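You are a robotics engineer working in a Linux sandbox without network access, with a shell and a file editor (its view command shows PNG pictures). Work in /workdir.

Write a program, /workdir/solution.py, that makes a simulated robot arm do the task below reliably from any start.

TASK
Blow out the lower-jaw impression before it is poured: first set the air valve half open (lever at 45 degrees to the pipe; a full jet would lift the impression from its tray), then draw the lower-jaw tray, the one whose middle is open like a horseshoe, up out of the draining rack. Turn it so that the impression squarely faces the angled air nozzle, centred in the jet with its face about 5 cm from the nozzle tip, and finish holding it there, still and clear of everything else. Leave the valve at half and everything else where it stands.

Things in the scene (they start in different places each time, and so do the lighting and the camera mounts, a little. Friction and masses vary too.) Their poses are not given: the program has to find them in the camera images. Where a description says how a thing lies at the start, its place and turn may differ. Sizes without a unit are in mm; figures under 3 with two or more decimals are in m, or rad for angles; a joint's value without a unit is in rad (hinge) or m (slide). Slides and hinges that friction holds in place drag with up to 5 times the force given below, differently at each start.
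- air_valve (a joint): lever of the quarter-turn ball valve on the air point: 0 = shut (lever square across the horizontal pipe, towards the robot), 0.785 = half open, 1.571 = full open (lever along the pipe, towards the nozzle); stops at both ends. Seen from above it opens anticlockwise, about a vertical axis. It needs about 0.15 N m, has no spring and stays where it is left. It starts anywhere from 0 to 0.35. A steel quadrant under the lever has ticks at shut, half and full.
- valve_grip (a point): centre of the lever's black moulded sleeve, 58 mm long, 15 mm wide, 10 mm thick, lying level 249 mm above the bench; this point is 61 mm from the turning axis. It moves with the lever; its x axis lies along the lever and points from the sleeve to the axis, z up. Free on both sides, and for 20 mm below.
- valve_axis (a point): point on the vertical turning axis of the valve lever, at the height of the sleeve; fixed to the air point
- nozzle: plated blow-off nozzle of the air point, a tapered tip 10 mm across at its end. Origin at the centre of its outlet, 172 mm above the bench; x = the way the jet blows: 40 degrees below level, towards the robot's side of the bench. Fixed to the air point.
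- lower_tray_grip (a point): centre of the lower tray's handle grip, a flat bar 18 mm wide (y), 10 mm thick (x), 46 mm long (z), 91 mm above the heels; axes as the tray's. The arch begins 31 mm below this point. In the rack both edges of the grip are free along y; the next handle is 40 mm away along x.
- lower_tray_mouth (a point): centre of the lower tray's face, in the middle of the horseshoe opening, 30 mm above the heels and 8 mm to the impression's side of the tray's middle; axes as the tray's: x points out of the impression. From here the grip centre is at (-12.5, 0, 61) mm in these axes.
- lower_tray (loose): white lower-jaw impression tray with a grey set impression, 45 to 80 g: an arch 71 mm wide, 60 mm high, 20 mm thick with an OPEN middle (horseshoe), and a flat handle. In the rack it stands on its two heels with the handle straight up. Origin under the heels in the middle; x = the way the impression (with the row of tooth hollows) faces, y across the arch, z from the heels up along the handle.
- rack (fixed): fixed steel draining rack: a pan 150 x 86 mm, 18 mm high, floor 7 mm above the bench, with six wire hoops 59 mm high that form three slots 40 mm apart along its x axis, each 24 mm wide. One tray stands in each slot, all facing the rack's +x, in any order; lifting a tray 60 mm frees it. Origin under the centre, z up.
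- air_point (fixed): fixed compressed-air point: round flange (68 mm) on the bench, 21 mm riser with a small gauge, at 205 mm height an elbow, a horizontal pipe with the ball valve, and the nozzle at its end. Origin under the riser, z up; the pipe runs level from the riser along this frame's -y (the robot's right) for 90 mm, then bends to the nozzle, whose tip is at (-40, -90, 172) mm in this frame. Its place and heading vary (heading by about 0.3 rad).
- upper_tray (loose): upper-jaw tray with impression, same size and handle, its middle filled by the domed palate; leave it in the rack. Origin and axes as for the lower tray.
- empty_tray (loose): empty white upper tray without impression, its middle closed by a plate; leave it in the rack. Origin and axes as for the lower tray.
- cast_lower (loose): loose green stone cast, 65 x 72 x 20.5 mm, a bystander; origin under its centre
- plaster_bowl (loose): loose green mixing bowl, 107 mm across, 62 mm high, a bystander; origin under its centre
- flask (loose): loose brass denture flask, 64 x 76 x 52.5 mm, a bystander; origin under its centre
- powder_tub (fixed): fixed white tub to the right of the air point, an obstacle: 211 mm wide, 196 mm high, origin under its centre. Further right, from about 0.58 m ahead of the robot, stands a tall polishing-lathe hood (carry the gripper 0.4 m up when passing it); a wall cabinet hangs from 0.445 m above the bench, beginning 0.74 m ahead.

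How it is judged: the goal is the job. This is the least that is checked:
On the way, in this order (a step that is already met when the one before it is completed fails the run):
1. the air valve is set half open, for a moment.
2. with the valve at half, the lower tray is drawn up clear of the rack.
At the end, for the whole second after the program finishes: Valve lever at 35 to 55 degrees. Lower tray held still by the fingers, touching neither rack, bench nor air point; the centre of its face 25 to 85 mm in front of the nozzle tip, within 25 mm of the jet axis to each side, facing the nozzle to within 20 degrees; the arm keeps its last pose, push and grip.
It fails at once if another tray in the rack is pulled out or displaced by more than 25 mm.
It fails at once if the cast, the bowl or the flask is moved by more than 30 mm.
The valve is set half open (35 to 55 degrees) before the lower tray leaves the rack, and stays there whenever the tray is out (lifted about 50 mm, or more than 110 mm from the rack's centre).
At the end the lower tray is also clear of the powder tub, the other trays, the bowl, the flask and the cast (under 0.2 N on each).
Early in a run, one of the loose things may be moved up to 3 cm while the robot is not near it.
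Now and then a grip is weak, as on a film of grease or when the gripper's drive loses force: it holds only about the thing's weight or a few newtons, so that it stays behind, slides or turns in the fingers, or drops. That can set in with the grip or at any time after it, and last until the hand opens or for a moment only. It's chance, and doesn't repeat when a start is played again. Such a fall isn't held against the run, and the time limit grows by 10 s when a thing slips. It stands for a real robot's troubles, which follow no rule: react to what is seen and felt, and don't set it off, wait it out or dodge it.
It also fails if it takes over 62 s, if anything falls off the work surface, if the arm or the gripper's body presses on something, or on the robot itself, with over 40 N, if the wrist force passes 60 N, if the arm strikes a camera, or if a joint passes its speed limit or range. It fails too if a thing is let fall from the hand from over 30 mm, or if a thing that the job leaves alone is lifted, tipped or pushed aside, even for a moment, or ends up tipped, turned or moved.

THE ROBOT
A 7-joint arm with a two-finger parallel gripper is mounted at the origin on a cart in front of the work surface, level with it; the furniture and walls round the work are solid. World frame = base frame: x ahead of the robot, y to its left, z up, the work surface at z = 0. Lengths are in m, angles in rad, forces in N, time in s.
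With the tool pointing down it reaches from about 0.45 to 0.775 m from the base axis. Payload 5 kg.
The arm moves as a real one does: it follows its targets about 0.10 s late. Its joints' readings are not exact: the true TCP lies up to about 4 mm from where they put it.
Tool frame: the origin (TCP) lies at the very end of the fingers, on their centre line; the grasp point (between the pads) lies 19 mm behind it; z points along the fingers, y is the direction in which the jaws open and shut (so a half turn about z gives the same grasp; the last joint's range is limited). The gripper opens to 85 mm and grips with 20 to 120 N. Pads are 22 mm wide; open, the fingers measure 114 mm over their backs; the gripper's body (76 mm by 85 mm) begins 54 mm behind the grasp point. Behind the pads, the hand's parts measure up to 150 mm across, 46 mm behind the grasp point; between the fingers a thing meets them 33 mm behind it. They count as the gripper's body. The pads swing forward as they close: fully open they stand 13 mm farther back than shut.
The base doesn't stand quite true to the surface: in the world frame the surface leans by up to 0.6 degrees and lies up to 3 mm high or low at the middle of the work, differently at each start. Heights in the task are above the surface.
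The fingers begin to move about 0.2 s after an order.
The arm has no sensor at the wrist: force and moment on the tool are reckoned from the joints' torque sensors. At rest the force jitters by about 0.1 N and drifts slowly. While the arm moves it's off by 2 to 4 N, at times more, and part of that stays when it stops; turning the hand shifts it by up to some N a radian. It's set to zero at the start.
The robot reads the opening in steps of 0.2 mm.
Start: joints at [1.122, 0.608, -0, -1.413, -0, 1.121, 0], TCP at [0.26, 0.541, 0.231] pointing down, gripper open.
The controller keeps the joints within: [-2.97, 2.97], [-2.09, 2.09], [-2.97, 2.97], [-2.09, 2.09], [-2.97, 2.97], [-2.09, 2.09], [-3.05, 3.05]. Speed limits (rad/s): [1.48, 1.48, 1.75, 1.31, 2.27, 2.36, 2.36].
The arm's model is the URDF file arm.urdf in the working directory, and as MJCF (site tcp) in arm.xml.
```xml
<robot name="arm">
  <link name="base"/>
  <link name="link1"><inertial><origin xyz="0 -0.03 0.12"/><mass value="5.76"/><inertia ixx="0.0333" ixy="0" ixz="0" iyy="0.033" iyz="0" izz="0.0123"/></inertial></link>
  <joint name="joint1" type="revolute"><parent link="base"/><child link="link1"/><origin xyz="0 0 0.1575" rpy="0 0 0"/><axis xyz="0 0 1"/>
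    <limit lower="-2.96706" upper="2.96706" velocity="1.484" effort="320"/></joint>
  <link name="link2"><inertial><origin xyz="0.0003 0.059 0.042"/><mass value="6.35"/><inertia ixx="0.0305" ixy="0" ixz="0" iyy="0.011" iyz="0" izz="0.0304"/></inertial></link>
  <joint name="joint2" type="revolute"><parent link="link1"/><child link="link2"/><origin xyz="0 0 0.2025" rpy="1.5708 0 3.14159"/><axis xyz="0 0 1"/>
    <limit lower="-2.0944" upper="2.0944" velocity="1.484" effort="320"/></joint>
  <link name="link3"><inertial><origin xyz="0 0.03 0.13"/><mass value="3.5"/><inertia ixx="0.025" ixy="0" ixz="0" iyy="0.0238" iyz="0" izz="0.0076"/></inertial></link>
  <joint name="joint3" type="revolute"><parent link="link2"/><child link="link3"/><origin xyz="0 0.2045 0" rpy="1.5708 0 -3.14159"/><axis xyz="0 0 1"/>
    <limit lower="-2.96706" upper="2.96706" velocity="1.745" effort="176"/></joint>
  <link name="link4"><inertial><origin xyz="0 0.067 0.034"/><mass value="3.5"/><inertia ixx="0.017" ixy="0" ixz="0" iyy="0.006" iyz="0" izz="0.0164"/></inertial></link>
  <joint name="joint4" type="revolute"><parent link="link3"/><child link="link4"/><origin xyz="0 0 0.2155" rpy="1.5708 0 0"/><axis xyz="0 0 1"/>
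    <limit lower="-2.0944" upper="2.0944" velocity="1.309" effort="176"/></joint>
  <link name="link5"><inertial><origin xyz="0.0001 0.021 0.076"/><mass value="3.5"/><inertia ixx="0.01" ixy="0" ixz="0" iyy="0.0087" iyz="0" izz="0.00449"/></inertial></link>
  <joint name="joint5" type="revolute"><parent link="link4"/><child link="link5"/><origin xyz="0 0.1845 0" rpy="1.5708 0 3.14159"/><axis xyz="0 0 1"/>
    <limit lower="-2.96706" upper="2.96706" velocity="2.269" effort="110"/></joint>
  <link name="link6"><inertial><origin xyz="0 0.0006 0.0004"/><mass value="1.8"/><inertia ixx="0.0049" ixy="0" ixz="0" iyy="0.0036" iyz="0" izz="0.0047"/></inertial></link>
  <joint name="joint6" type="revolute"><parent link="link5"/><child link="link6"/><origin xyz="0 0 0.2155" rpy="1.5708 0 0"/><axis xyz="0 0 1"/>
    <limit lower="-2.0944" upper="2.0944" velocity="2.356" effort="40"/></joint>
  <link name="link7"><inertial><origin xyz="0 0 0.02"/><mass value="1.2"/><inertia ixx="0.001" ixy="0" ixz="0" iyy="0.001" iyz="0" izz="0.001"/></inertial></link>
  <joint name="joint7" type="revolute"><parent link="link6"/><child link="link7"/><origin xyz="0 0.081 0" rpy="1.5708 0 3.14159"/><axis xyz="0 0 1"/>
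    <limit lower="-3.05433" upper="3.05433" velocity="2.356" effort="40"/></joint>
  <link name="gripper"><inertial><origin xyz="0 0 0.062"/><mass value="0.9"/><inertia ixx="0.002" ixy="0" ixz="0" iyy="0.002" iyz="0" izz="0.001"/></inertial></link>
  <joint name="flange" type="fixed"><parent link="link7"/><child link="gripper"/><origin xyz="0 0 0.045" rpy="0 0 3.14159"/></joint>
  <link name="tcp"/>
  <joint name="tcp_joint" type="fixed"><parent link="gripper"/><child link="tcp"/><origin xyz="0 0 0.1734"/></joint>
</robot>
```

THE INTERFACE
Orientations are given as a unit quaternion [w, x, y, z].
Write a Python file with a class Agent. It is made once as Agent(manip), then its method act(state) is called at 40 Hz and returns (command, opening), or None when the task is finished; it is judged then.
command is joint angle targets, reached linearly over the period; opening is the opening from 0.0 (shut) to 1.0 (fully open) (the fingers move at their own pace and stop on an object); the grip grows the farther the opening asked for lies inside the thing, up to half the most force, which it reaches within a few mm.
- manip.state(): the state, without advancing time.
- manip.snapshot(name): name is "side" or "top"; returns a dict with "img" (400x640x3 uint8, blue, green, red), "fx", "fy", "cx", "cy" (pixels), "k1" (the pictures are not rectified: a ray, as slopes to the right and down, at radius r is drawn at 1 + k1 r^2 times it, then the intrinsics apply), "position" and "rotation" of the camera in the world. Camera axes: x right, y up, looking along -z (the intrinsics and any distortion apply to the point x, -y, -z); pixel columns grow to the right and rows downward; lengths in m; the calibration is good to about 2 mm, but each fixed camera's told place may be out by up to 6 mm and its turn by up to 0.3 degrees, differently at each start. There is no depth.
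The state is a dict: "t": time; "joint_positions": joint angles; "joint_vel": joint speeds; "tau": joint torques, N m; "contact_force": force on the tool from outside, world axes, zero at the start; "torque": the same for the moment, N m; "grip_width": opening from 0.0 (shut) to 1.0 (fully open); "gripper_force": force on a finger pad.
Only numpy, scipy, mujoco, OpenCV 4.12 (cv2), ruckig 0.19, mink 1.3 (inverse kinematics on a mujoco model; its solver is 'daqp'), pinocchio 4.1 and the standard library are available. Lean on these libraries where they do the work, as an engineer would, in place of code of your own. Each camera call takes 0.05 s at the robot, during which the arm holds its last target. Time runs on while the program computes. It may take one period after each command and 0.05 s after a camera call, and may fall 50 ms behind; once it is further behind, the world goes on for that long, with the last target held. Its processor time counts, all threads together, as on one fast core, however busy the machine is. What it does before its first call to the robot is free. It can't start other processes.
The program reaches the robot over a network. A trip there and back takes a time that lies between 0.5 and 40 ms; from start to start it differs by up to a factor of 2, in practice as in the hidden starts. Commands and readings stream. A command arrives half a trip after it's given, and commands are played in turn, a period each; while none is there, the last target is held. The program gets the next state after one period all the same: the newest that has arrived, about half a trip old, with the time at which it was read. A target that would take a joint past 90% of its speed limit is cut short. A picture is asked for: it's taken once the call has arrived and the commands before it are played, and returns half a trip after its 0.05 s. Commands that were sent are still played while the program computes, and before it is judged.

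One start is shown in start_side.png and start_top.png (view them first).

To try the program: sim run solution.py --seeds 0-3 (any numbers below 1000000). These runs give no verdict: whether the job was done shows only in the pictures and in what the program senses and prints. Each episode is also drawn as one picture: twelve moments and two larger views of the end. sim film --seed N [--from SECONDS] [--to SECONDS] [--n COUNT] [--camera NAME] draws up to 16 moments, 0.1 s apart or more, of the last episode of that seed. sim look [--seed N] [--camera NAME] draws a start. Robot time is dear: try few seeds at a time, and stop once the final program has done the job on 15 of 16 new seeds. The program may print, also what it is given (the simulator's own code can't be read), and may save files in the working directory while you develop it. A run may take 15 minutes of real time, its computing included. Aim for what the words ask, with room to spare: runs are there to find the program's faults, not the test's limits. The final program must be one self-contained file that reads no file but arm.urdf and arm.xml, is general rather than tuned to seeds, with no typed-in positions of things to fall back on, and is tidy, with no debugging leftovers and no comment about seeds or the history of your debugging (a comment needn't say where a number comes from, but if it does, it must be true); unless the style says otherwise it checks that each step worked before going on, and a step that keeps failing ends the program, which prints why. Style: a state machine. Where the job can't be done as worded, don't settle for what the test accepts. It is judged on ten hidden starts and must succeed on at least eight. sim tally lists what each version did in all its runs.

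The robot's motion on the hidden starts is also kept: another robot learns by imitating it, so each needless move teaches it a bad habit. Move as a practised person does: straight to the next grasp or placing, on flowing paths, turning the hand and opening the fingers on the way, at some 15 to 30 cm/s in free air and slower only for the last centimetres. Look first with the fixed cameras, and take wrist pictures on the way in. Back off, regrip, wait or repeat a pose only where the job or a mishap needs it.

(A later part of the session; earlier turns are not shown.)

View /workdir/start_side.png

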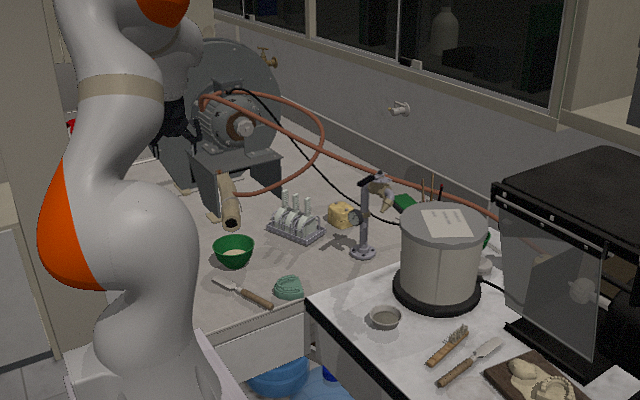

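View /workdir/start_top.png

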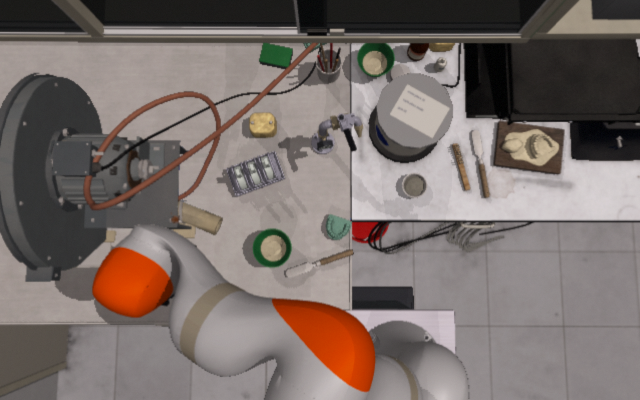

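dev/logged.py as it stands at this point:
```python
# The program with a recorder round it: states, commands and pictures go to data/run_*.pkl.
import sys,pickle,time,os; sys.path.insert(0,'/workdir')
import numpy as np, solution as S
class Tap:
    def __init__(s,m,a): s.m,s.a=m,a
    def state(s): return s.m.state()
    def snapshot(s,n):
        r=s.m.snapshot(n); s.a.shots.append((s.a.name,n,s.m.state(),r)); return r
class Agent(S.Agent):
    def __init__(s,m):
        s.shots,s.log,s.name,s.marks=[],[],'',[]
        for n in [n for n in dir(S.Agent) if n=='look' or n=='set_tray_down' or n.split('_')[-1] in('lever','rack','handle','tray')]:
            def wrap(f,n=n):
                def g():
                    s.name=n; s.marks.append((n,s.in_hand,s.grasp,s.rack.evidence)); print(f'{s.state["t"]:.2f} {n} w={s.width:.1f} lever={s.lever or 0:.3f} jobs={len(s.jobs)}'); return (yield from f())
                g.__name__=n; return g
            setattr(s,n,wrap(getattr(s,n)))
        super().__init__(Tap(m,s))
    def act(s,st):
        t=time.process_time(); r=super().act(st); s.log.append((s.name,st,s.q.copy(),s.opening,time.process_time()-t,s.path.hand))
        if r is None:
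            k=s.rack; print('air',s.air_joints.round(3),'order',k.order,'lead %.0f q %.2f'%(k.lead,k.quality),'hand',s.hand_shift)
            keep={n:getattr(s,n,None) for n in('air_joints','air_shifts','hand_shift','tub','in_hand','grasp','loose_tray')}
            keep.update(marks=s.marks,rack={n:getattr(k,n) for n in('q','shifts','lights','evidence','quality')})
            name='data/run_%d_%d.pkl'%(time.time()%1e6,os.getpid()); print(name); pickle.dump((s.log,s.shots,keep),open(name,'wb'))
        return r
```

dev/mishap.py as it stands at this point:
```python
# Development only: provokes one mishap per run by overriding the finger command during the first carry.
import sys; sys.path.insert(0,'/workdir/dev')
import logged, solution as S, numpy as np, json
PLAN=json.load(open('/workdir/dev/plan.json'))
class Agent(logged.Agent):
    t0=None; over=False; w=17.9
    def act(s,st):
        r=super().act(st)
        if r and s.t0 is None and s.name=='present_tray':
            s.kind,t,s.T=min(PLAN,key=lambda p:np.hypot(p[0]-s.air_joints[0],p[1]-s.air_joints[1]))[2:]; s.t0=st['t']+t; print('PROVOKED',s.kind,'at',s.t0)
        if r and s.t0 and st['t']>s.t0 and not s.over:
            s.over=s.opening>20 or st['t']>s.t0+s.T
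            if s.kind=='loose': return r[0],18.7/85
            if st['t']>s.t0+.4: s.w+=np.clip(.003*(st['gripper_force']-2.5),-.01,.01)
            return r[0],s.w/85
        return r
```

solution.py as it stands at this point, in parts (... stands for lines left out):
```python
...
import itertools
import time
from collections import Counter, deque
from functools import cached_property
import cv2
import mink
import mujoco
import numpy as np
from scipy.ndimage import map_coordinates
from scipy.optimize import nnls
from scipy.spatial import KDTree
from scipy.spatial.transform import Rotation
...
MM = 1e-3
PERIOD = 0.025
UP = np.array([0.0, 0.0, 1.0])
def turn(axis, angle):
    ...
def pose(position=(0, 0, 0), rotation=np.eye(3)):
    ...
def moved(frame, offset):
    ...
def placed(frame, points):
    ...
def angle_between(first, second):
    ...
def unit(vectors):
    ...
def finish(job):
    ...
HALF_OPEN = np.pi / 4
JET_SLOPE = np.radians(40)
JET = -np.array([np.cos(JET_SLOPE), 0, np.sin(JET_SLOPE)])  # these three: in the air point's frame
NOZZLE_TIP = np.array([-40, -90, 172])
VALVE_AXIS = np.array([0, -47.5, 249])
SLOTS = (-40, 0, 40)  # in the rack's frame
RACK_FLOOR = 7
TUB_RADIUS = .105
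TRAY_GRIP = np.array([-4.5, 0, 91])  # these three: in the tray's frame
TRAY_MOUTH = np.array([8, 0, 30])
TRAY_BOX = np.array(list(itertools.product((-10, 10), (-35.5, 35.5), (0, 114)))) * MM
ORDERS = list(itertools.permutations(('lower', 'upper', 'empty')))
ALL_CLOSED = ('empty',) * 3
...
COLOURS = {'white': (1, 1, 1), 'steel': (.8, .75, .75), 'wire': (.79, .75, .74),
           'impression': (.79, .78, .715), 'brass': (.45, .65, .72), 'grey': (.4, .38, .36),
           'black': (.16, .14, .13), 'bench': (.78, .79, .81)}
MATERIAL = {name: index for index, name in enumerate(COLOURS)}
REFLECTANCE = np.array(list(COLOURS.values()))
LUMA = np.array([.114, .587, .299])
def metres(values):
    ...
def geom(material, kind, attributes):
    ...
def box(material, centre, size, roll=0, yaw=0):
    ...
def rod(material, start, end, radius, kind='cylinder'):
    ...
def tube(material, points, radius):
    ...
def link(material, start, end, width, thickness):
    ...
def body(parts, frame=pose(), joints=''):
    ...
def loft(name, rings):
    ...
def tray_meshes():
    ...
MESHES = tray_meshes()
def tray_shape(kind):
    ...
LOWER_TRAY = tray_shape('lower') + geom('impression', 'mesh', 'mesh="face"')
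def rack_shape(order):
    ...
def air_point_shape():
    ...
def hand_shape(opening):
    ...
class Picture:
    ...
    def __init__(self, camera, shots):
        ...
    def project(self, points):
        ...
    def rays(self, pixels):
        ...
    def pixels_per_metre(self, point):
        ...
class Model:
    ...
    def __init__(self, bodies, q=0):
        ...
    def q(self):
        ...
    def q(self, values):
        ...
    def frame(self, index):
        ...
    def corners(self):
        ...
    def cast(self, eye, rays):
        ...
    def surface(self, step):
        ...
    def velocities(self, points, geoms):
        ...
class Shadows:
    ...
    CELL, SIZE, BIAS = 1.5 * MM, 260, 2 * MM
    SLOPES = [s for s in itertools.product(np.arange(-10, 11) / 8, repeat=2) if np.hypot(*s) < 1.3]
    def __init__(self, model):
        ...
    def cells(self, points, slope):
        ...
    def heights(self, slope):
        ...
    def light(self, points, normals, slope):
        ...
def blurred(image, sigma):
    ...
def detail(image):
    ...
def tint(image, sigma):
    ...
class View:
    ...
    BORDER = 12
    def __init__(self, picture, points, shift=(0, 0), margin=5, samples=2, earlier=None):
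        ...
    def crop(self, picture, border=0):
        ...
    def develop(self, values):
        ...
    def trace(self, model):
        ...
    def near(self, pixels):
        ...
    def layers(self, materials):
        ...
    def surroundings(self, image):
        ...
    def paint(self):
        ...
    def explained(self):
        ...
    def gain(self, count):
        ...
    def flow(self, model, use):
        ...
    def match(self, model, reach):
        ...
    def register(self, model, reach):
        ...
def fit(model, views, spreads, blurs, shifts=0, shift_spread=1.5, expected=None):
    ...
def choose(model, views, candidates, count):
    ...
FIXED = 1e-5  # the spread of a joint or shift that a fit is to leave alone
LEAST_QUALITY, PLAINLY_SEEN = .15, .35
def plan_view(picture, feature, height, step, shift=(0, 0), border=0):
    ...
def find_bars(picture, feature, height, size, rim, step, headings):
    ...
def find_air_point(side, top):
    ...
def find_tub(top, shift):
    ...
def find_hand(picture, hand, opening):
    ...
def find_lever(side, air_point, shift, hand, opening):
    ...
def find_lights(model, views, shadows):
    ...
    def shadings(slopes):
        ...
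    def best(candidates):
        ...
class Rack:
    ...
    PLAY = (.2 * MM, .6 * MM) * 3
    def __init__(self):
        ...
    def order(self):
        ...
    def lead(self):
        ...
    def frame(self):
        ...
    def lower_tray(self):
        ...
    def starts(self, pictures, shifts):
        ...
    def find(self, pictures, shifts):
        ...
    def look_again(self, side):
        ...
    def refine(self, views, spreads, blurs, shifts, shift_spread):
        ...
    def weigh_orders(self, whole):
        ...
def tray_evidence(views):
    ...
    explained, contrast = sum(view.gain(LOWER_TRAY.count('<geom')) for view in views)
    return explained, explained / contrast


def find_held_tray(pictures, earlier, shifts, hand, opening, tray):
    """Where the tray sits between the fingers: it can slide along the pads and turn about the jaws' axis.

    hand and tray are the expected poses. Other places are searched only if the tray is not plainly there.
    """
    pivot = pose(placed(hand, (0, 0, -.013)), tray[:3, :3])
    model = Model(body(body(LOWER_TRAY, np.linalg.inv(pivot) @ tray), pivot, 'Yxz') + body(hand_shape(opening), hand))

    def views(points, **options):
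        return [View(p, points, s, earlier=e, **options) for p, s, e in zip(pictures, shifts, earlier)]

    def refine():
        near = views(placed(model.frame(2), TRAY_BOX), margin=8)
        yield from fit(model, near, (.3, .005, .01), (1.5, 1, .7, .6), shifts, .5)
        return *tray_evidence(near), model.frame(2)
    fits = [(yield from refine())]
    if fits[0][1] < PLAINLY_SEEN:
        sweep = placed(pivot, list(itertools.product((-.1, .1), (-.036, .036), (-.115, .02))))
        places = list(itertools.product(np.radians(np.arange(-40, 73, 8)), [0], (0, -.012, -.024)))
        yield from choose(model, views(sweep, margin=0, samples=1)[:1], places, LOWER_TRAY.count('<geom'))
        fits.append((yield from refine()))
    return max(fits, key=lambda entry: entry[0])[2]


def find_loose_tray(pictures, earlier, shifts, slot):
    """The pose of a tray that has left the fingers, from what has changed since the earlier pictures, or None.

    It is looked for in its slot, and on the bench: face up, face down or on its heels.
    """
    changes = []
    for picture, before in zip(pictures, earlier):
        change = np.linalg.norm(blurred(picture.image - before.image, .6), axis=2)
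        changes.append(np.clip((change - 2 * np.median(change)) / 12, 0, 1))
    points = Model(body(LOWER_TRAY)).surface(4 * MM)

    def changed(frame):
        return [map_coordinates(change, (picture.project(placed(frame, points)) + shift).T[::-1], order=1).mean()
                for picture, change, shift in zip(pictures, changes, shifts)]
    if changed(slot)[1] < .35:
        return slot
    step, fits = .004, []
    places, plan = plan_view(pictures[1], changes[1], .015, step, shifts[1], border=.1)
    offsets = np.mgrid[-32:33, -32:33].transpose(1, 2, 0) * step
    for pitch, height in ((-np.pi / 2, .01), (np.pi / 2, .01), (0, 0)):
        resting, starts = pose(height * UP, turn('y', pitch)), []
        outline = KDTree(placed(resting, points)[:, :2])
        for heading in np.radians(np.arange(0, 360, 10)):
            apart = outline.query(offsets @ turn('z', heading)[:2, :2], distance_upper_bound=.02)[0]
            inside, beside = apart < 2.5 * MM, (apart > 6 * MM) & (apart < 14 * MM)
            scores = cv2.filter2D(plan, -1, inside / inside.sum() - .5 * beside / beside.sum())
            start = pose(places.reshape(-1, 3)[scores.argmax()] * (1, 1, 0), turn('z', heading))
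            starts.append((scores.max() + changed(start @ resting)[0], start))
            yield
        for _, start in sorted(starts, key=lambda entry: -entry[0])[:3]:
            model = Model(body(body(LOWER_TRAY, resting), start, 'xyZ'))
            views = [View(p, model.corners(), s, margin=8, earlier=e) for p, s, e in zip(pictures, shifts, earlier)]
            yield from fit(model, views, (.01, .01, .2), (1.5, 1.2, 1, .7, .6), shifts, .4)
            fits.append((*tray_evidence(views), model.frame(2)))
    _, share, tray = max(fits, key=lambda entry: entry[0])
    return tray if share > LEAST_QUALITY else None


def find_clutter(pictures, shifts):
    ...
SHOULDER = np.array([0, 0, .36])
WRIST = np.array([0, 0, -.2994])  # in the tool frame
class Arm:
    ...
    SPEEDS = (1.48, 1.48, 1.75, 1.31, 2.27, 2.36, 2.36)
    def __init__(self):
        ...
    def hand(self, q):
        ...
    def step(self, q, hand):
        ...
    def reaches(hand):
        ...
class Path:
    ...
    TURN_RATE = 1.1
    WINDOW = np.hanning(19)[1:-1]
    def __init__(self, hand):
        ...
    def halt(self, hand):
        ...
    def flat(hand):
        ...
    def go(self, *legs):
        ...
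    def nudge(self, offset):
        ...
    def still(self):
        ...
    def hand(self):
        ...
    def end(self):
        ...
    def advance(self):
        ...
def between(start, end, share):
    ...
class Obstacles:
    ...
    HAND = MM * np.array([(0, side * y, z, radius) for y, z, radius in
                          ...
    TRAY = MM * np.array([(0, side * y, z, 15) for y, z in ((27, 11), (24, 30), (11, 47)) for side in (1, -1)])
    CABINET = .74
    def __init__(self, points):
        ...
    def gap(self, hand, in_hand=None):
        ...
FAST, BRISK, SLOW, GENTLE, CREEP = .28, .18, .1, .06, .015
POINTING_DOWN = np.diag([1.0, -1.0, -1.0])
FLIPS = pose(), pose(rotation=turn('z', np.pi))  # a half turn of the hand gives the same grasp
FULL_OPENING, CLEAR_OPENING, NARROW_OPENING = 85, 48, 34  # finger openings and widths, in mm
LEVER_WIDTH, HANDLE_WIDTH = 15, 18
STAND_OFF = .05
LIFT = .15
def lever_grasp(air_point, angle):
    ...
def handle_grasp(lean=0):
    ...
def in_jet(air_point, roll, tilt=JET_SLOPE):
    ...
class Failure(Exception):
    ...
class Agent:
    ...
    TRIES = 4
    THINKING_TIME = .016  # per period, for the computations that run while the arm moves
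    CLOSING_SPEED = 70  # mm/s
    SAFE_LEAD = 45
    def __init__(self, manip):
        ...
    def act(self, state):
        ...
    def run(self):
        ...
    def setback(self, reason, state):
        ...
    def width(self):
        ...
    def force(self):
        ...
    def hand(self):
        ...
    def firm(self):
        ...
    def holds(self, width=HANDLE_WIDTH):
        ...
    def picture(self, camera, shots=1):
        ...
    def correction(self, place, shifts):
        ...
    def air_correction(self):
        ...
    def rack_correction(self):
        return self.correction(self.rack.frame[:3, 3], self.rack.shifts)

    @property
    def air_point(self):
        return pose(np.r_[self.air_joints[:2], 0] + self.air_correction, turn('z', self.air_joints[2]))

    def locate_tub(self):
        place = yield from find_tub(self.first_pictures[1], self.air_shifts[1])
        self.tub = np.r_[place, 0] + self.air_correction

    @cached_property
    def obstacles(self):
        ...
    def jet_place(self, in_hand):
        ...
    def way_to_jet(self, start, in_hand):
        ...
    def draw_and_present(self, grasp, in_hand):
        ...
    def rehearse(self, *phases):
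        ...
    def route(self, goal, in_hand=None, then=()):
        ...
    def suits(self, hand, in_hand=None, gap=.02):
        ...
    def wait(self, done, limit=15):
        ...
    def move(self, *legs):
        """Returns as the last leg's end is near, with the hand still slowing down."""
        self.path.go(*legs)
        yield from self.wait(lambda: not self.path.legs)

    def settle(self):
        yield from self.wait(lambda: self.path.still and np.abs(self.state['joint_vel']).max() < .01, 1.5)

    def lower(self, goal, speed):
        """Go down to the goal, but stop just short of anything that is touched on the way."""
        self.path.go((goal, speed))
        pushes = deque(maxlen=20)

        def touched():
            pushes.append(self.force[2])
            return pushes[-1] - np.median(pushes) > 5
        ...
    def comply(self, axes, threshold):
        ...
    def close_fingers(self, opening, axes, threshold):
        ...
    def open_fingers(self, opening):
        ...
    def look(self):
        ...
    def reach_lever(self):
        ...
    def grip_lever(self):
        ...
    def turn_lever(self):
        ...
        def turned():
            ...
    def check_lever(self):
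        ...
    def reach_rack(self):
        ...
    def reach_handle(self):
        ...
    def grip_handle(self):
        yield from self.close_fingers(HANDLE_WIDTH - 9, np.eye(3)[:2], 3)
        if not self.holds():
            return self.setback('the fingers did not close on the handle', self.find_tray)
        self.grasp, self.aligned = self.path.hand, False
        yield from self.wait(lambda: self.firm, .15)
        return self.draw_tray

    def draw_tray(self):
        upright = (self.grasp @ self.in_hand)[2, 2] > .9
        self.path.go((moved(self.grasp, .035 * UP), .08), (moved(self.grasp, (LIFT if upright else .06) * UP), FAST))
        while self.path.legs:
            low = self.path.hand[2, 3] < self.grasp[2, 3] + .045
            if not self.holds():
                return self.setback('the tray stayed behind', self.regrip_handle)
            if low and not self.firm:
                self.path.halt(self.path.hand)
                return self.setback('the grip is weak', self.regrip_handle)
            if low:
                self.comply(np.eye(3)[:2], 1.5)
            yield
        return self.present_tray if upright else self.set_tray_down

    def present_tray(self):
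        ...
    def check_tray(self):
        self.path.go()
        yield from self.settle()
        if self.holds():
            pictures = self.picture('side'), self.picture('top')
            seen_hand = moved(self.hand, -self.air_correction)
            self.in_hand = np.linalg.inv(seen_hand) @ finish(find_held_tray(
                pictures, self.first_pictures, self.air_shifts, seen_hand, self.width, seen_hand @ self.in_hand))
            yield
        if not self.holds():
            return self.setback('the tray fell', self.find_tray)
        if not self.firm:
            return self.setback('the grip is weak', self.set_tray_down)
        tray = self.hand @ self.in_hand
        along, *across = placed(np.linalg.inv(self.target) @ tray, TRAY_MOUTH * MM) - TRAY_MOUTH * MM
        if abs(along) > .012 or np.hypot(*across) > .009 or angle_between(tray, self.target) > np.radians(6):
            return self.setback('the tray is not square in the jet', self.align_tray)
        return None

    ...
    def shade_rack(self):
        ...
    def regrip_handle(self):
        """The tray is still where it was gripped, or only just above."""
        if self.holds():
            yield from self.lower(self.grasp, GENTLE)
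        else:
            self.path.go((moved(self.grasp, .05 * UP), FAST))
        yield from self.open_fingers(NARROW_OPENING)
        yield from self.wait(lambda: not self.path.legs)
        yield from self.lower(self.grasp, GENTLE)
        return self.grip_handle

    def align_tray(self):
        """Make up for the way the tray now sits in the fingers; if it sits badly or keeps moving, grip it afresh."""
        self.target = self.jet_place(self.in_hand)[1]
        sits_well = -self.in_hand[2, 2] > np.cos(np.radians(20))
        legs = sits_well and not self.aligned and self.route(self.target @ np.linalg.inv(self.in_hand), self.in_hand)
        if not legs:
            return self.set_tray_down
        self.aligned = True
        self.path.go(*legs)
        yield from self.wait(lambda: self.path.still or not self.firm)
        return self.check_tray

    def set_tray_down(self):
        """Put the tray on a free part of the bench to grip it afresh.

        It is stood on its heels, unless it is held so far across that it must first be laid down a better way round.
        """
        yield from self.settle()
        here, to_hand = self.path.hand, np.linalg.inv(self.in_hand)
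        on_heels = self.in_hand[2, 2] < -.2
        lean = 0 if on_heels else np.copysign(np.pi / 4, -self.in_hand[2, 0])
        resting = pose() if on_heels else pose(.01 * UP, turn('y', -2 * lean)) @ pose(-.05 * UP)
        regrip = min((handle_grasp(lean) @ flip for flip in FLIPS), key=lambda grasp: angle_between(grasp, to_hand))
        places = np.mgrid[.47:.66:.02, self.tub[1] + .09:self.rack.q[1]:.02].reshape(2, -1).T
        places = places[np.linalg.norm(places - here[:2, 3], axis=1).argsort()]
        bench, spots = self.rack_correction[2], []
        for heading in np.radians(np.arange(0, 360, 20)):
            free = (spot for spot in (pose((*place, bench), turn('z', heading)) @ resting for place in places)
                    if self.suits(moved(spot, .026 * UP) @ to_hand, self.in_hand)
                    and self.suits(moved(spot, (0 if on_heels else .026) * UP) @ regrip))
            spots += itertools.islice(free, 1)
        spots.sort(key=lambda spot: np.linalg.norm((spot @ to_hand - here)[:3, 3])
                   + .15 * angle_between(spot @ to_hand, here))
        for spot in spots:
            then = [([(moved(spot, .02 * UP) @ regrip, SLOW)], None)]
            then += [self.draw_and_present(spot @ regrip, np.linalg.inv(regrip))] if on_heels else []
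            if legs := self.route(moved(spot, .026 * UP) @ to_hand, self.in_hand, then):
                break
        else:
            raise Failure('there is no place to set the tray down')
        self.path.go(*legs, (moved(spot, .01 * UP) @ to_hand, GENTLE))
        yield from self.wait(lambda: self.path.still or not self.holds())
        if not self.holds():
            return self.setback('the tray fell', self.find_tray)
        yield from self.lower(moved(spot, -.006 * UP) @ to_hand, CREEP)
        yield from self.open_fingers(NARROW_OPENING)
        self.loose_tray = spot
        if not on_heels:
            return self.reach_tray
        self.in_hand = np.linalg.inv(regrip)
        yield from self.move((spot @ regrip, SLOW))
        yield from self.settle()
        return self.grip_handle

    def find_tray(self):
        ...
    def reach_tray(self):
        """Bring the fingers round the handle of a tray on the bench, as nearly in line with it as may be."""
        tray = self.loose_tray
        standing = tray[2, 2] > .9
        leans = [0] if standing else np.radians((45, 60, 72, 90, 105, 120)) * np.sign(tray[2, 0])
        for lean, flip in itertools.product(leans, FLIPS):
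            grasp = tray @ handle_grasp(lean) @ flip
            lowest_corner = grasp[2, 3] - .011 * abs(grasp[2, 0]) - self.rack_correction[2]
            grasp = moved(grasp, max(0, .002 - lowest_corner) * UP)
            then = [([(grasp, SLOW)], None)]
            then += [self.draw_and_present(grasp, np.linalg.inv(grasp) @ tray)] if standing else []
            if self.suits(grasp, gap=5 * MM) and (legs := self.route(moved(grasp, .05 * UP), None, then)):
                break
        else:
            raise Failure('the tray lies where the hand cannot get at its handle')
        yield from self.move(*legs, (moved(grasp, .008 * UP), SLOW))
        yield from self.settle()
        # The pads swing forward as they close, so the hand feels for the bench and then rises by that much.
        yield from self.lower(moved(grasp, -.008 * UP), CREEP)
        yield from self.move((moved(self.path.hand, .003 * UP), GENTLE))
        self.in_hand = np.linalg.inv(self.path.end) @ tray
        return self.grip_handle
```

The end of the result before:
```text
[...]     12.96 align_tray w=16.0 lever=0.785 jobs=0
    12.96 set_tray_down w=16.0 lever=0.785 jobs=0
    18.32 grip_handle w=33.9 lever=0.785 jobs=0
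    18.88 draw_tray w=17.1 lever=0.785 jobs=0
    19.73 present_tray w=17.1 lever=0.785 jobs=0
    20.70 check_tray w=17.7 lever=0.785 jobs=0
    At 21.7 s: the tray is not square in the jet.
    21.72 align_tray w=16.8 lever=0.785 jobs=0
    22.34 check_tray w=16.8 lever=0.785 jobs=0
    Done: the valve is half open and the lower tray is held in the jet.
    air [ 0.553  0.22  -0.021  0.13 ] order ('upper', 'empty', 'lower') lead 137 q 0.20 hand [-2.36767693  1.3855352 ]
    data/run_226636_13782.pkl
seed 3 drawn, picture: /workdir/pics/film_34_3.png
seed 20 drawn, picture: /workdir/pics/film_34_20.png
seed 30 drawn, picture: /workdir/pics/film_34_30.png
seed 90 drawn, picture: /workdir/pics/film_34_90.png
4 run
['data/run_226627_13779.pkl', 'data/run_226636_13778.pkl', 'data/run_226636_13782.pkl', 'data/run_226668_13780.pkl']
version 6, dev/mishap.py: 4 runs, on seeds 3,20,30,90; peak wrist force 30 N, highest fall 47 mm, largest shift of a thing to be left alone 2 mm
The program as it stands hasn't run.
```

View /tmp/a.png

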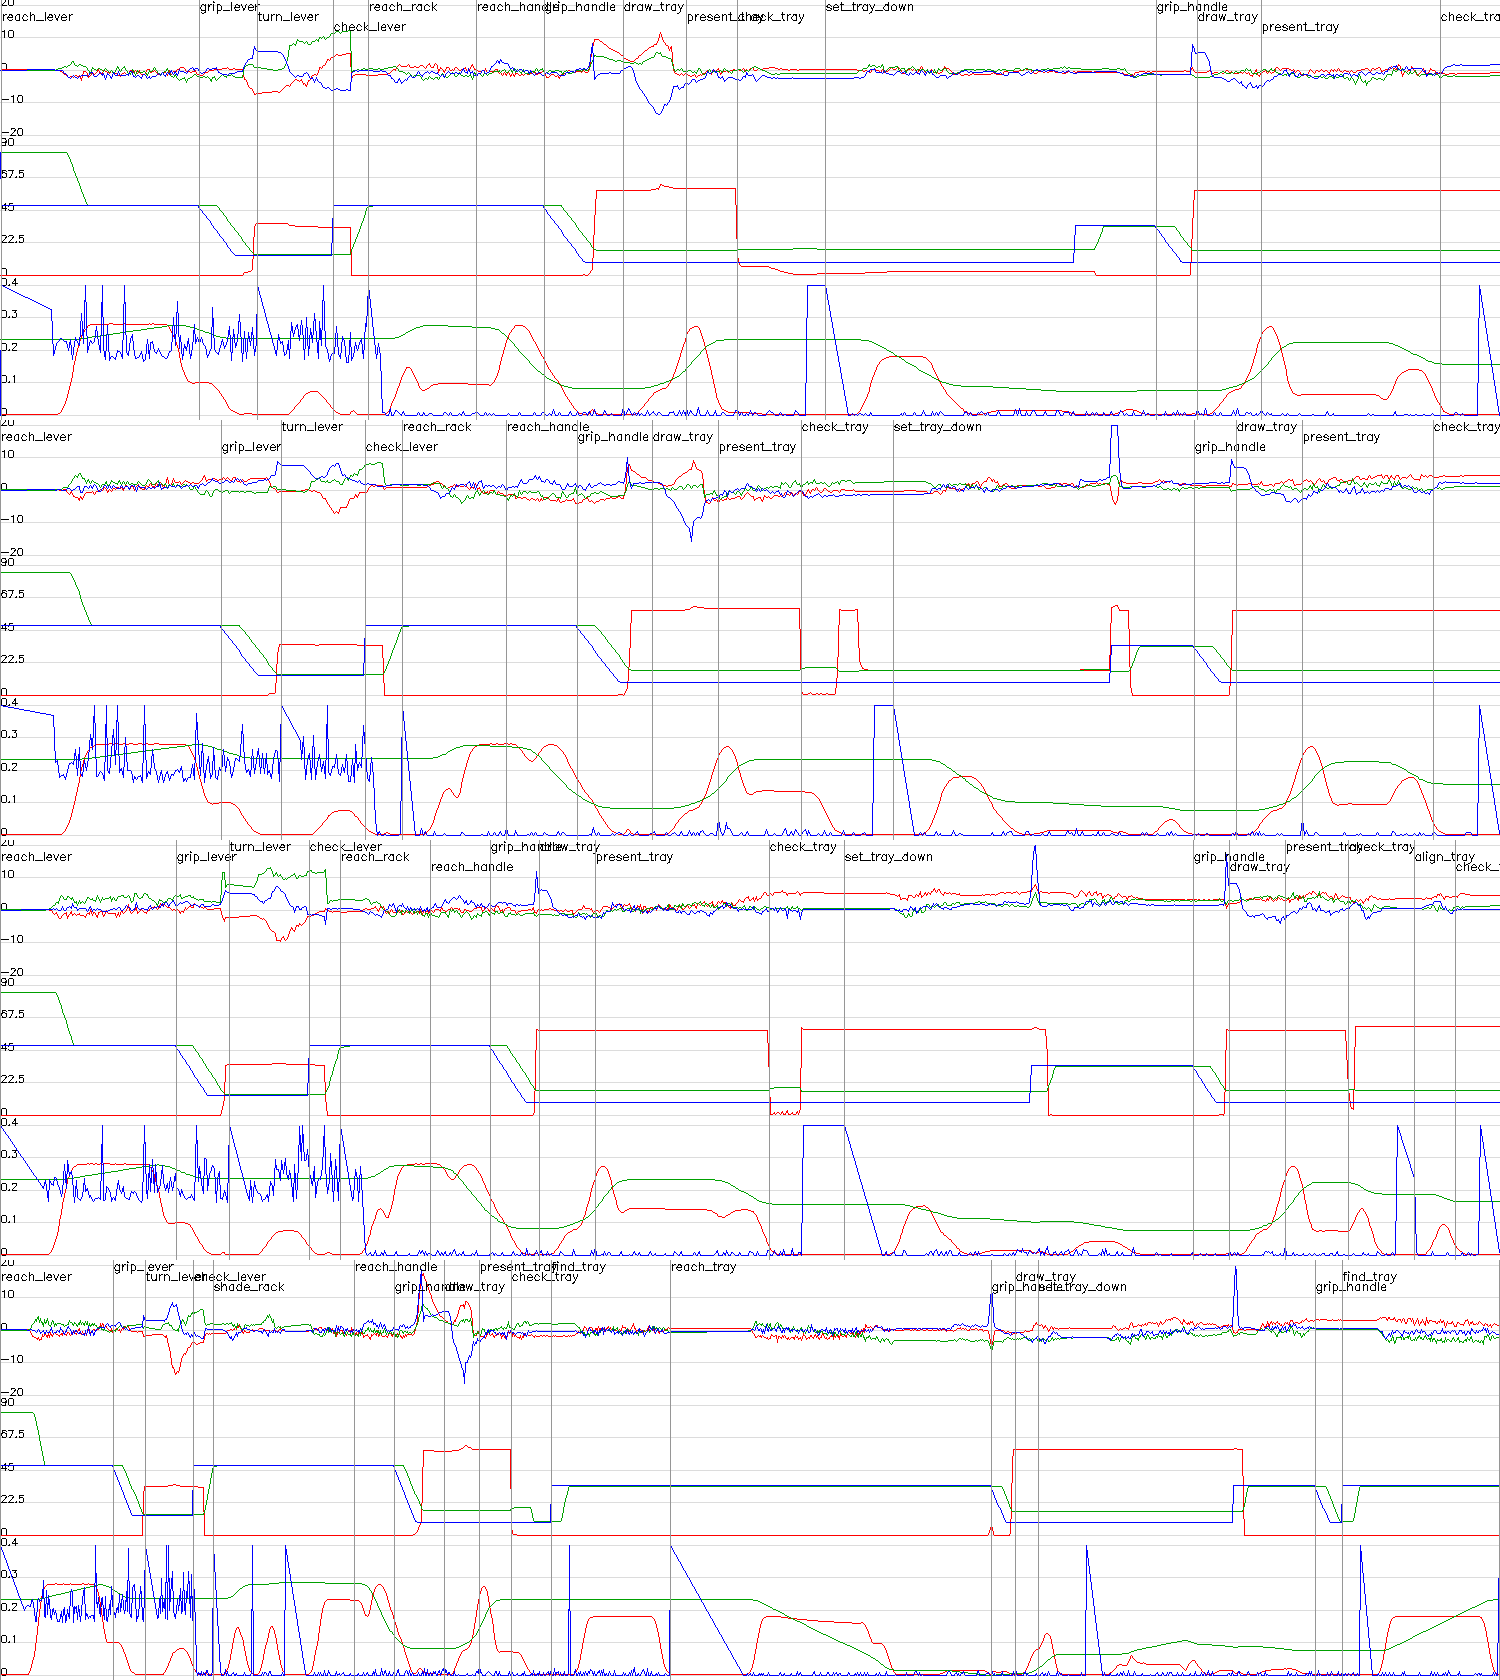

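```bash
cd /workdir && sim film --seed 30 --from 23.5 --to 32.5 --n 16 --camera side; python - <<'E'
import cv2,glob,os,numpy as np
f=max(glob.glob('/workdir/pics/part_*_30.png'),key=os.path.getmtime); im=cv2.imread(f); h,w=im.shape[0]//4,im.shape[1]//4
T=[cv2.resize(im[r*h+50:r*h+175,c*w+85:c*w+230],None,fx=3,fy=3,interpolation=cv2.INTER_CUBIC) for r in range(4) for c in range(4)]
cv2.imwrite('/tmp/b.png',np.vstack([np.hstack(T[k:k+4]) for k in range(0,16,4)]))
E
```

View /tmp/b.png

```text
picture: /workdir/pics/part_2_30.png
```

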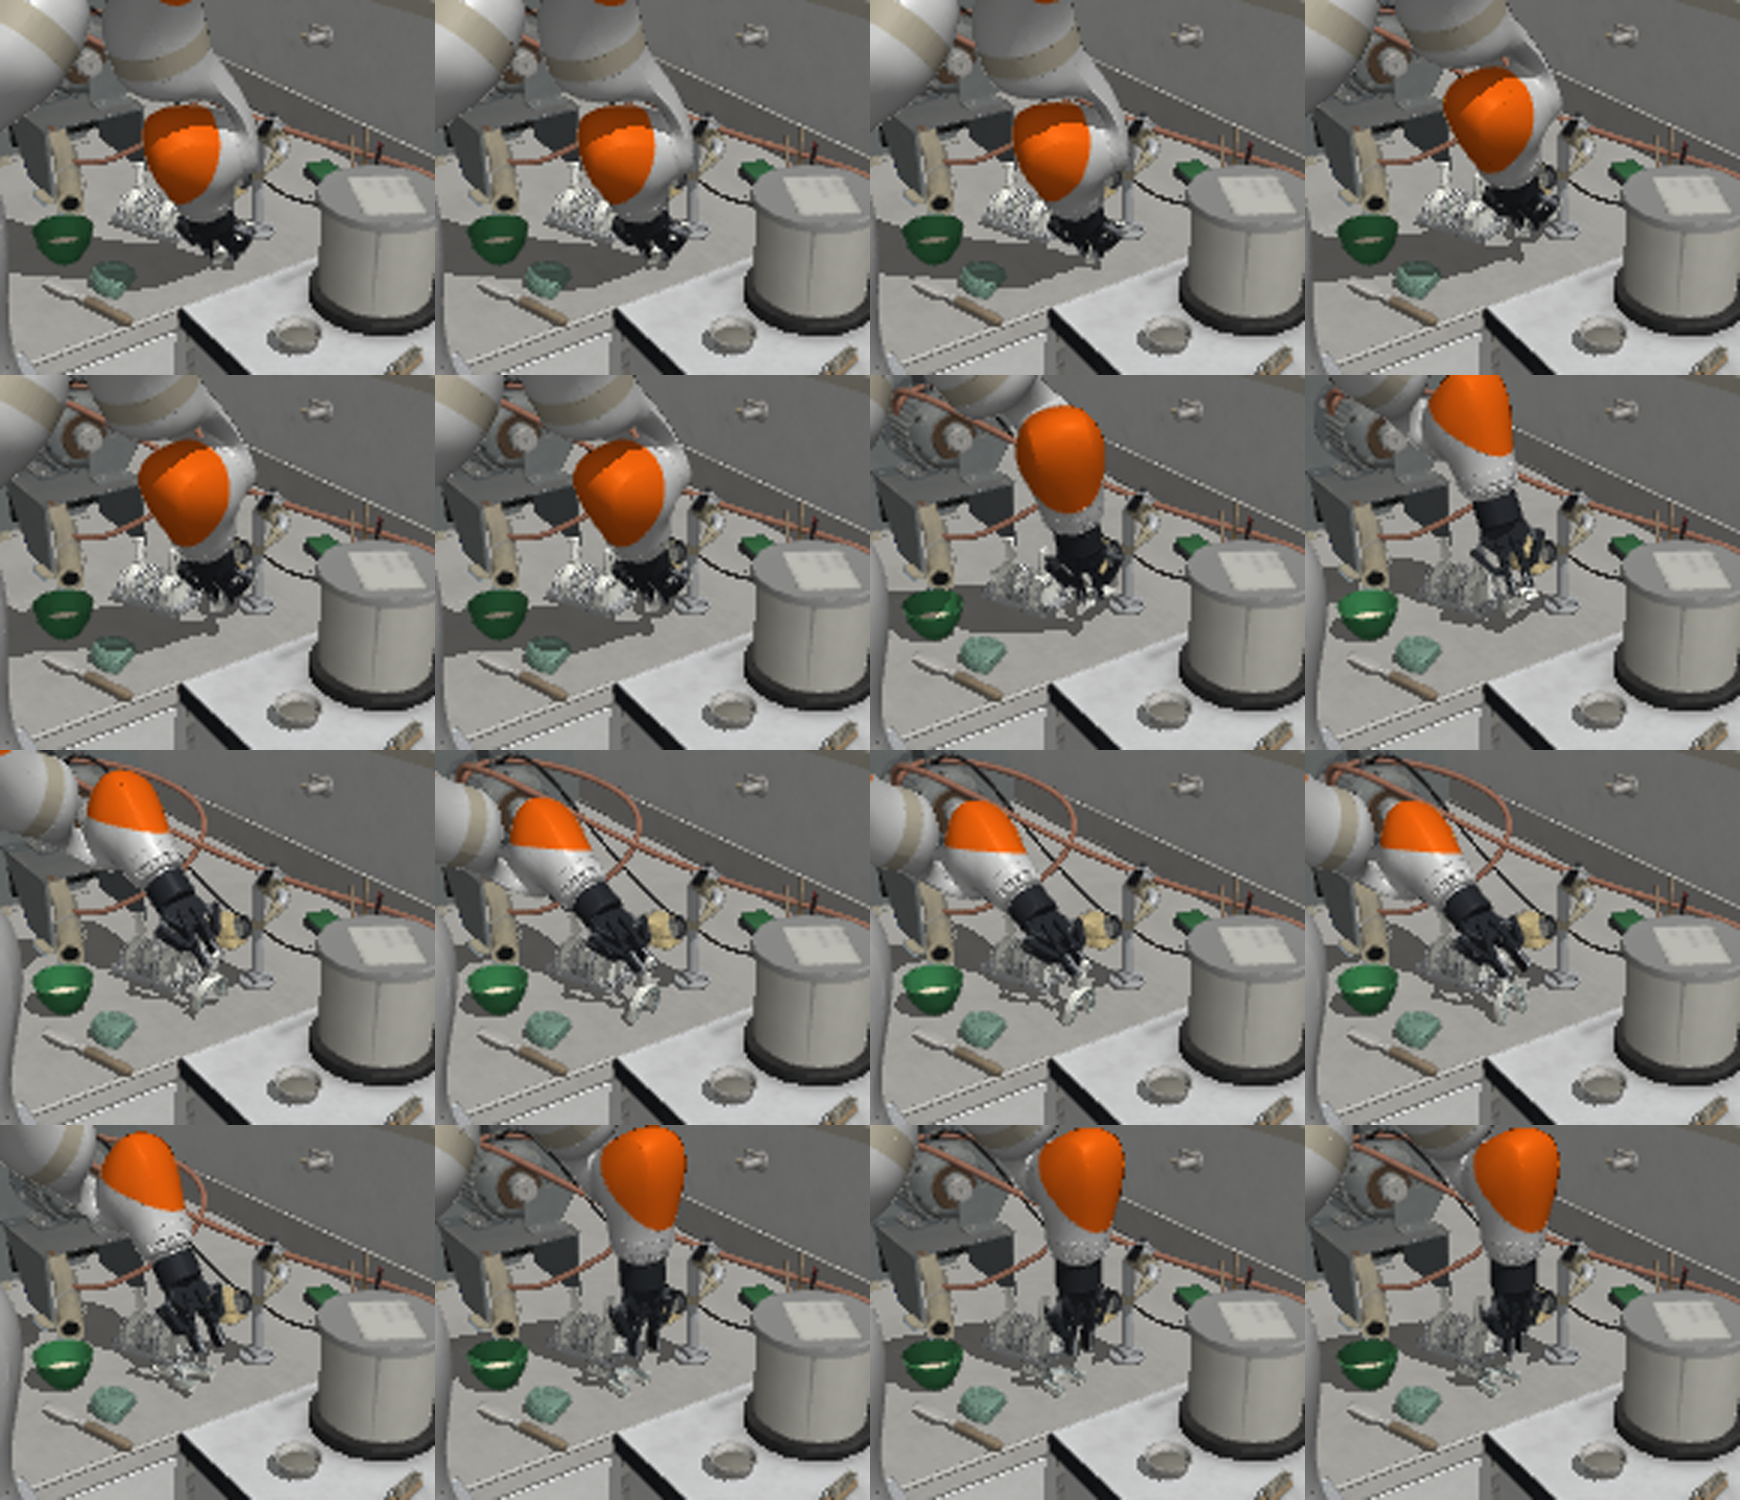

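```bash
cd /workdir && export OMP_NUM_THREADS=1 && python - <<'E'
s=open('solution.py').read()
def rep(a,b,new):
    global s
    i=s.index(a); j=s.index(b,i) if b else len(s); s=s[:i]+new+s[j:]
def sub(a,b):
    global s
    assert s.count(a)==1,a; s=s.replace(a,b)
sub("    return max(fits, key=lambda entry: entry[0])[2]\n","    _, share, tray = max(fits, key=lambda entry: entry[0])\n    return tray if share > LEAST_QUALITY else None\n")
sub("    hand and tray are the expected poses. Other places are searched only if the tray is not plainly there.\n","    hand and tray are the expected poses. Other places are searched only if the tray is not plainly there.\n    Returns the tray's pose, or None if it is not seen.\n")
rep("        if self.holds():\n            pictures =","        if not self.holds():\n            return self.setback('the tray fell', self.find_tray)\n        if not self.firm","        seen = self.holds() and self.look_at_tray()\n        yield\n")
sub("        tray = self.hand @ self.in_hand\n","        if not seen:\n            return self.setback('the tray is not seen in the fingers', self.check_tray)\n        tray = self.hand @ self.in_hand\n")
sub("    def locate_tub(self):",'''    def look_at_tray(self):
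        """Measure how the tray sits in the hand; returns whether it was seen."""
        pictures = self.picture('side'), self.picture('top')
        hand = moved(self.hand, -self.air_correction)
        tray = finish(find_held_tray(pictures, self.first_pictures, self.air_shifts, hand, self.width,
                                     hand @ self.in_hand))
        if tray is not None:
            self.in_hand = np.linalg.inv(hand) @ tray
        return tray is not None

    def locate_tub(self):''')
rep("        self.path.go(*legs, (moved(spot, .01 * UP) @ to_hand, GENTLE))","        yield from self.open_fingers(NARROW_OPENING)\n        self.loose_tray",'''        self.path.go(*legs)
        yield from self.wait(lambda: self.path.still or not self.holds())
        if not self.holds():
            return self.setback('the tray fell', self.find_tray)
        if on_heels:
            yield from self.settle()
            self.look_at_tray()
            if angle_between(self.in_hand, np.linalg.inv(to_hand)) > np.radians(20):
                return self.setback('the tray has swung in the fingers', self.set_tray_down)
            to_hand = np.linalg.inv(self.in_hand)
        yield from self.move((moved(spot, .01 * UP) @ to_hand, GENTLE))
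        yield from self.settle()
        yield from self.lower(moved(spot, -.006 * UP) @ to_hand, CREEP)
''')
sub("moved(self.path.hand, .003 * UP), GENTLE","moved(self.path.hand, .0015 * UP), GENTLE")
open('solution.py','w').write(s)
s=open('dev/logged.py').read()
s=s.replace("n=='look' or n=='set_tray_down' or n.split","n=='look' or n=='set_tray_down' or n!='look_at_tray' and n.split")
s=s.replace("    def act(s,st):","""    def look_at_tray(s):
        old=s.in_hand; r=super().look_at_tray(); d=np.linalg.inv(old)@s.in_hand; s.marks.append(('seen',old,s.in_hand,None))
        print('   tray seen',r,'pitch %.1f'%np.degrees(np.arctan2(d[0,2],d[2,2])),'grip moved',(S.placed(d,S.TRAY_GRIP*1e-3)*1e3-S.TRAY_GRIP).round(1)); return r
    def act(s,st):""")
open('dev/logged.py','w').write(s)
import pickle,json
F=pickle.load(open('/workdir/dev/fit2.pkl','rb'))
P={30:('loose',.5,.6),7:('loose',.6,.6),11:('loose',.9,.6)}
json.dump([[*F[i]['air'][:2],*v] for i,v in P.items()],open('/workdir/dev/plan.json','w'))
E
python dev/fake.py turn 2 | tail -3; sim run dev/mishap.py --seeds 7,11,30 | grep -v "_lever\| look "; sim tally | tail -2
```

```text
13 the tray is not square in the jet. | ok [0, 1, 3, 25, 34, 60, 65, 70, 100, 104, 126, 139]
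1 the tray is not square in the jet. | there is no place to set the tray down [49]
time 21.07499999999987 error [0.014 0.024 0.032] 0.01324276116296182
seed 7: stopped at 21.32 s: the arm or the gripper's body pressed on something with over 40 N (arm wrist1 on air_valve_c3) (21.32 s, 1.92 s of it while the program computed)
  peaks (forces smoothed over 0.04 s; joint_speed as a share of its limit): {'wrist_N': 24.22, 'joint_speed': 0.85}
  printed:
    5.22 reach_rack w=47.9 lever=0.778 jobs=0
    6.37 reach_handle w=47.9 lever=0.778 jobs=0
    7.29 grip_handle w=47.9 lever=0.778 jobs=0
    8.04 draw_tray w=17.1 lever=0.778 jobs=0
    8.89 present_tray w=17.1 lever=0.778 jobs=0
    PROVOKED loose at 9.4917
    9.77 check_tray w=18.1 lever=0.778 jobs=0
    At 10.7 s: the tray fell.
    10.74 find_tray w=9.1 lever=0.778 jobs=0
    14.09 reach_tray w=33.9 lever=0.778 jobs=0
seed 11: ran (16.32 s, 0.68 s of it while the program computed)
  peaks (forces smoothed over 0.04 s; joint_speed as a share of its limit): {'wrist_N': 22.54, 'joint_speed': 0.68}
  printed:
    5.37 reach_rack w=47.9 lever=0.788 jobs=0
    6.49 reach_handle w=47.9 lever=0.788 jobs=0
    7.42 grip_handle w=47.9 lever=0.788 jobs=0
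    8.59 draw_tray w=18.1 lever=0.788 jobs=0
    At 8.6 s: the grip is weak.
    8.59 regrip_handle w=18.1 lever=0.788 jobs=0
    8.99 grip_handle w=33.7 lever=0.788 jobs=0
    9.54 draw_tray w=17.1 lever=0.788 jobs=0
    10.39 present_tray w=16.8 lever=0.788 jobs=0
    PROVOKED loose at 11.2917
    11.59 check_tray w=18.6 lever=0.788 jobs=0
       tray seen True pitch 2.0 grip moved [  9.1  -0.  -14. ]
    At 12.8 s: the tray is not square in the jet.
    12.80 align_tray w=16.4 lever=0.788 jobs=0
    14.21 check_tray w=16.4 lever=0.788 jobs=0
       tray seen True pitch -1.2 grip moved [ 0.2  0.  -0.1]
    Done: the valve is half open and the lower tray is held in the jet.
    air [ 0.583  0.21  -0.057  0.182] order ('lower', 'upper', 'empty') lead 900 q 0.50 hand [-1.74431772 -3.04432342]
    data/run_226809_14491.pkl
seed 30: ran (38.32 s, 2.52 s of it while the program computed)
  peaks (forces smoothed over 0.04 s; joint_speed as a share of its limit): {'wrist_N': 21.78, 'joint_speed': 0.85}
  printed:
    5.08 reach_rack w=47.9 lever=0.787 jobs=0
    At 5.1 s: the trays are hard to tell apart.
    5.08 shade_rack w=47.9 lever=0.787 jobs=0
    Taking the likeliest tray; it leads by 69.
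    8.38 reach_handle w=47.9 lever=0.787 jobs=0
    9.32 grip_handle w=47.9 lever=0.787 jobs=0
    10.55 draw_tray w=17.1 lever=0.787 jobs=0
    11.40 present_tray w=17.1 lever=0.787 jobs=0
    PROVOKED loose at 11.9
    12.18 check_tray w=18.1 lever=0.787 jobs=0
    At 13.2 s: the tray fell.
    13.15 find_tray w=9.1 lever=0.787 jobs=0
    16.32 reach_tray w=33.9 lever=0.787 jobs=0
    22.73 grip_handle w=33.9 lever=0.787 jobs=0
    23.31 draw_tray w=15.6 lever=0.787 jobs=0
    23.86 set_tray_down w=15.6 lever=0.787 jobs=0
       tray seen True pitch 2.4 grip moved [-6.  -0.  -6.9]
    32.08 grip_handle w=33.9 lever=0.787 jobs=0
    32.63 draw_tray w=17.1 lever=0.787 jobs=0
    33.48 present_tray w=17.1 lever=0.787 jobs=0
    36.11 check_tray w=17.1 lever=0.787 jobs=0
       tray seen True pitch 0.3 grip moved [ 5.9 -0.  -4.5]
    Done: the valve is half open and the lower tray is held in the jet.
    air [ 0.642  0.257 -0.094  0.213] order ('empty', 'lower', 'upper') lead 69 q 0.53 hand [-1.46725041 -0.86527811]
    data/run_226841_14492.pkl
seed 7 drawn, picture: /workdir/pics/film_37_7.png
seed 11 drawn, picture: /workdir/pics/film_37_11.png
seed 30 drawn, picture: /workdir/pics/film_37_30.png
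3 run
version 6, dev/mishap.py: 7 runs, on seeds 3,7,11,20,30,90; peak wrist force 30 N, highest fall 102 mm, largest shift of a thing to be left alone 3 mm
The program as it stands hasn't run.
```

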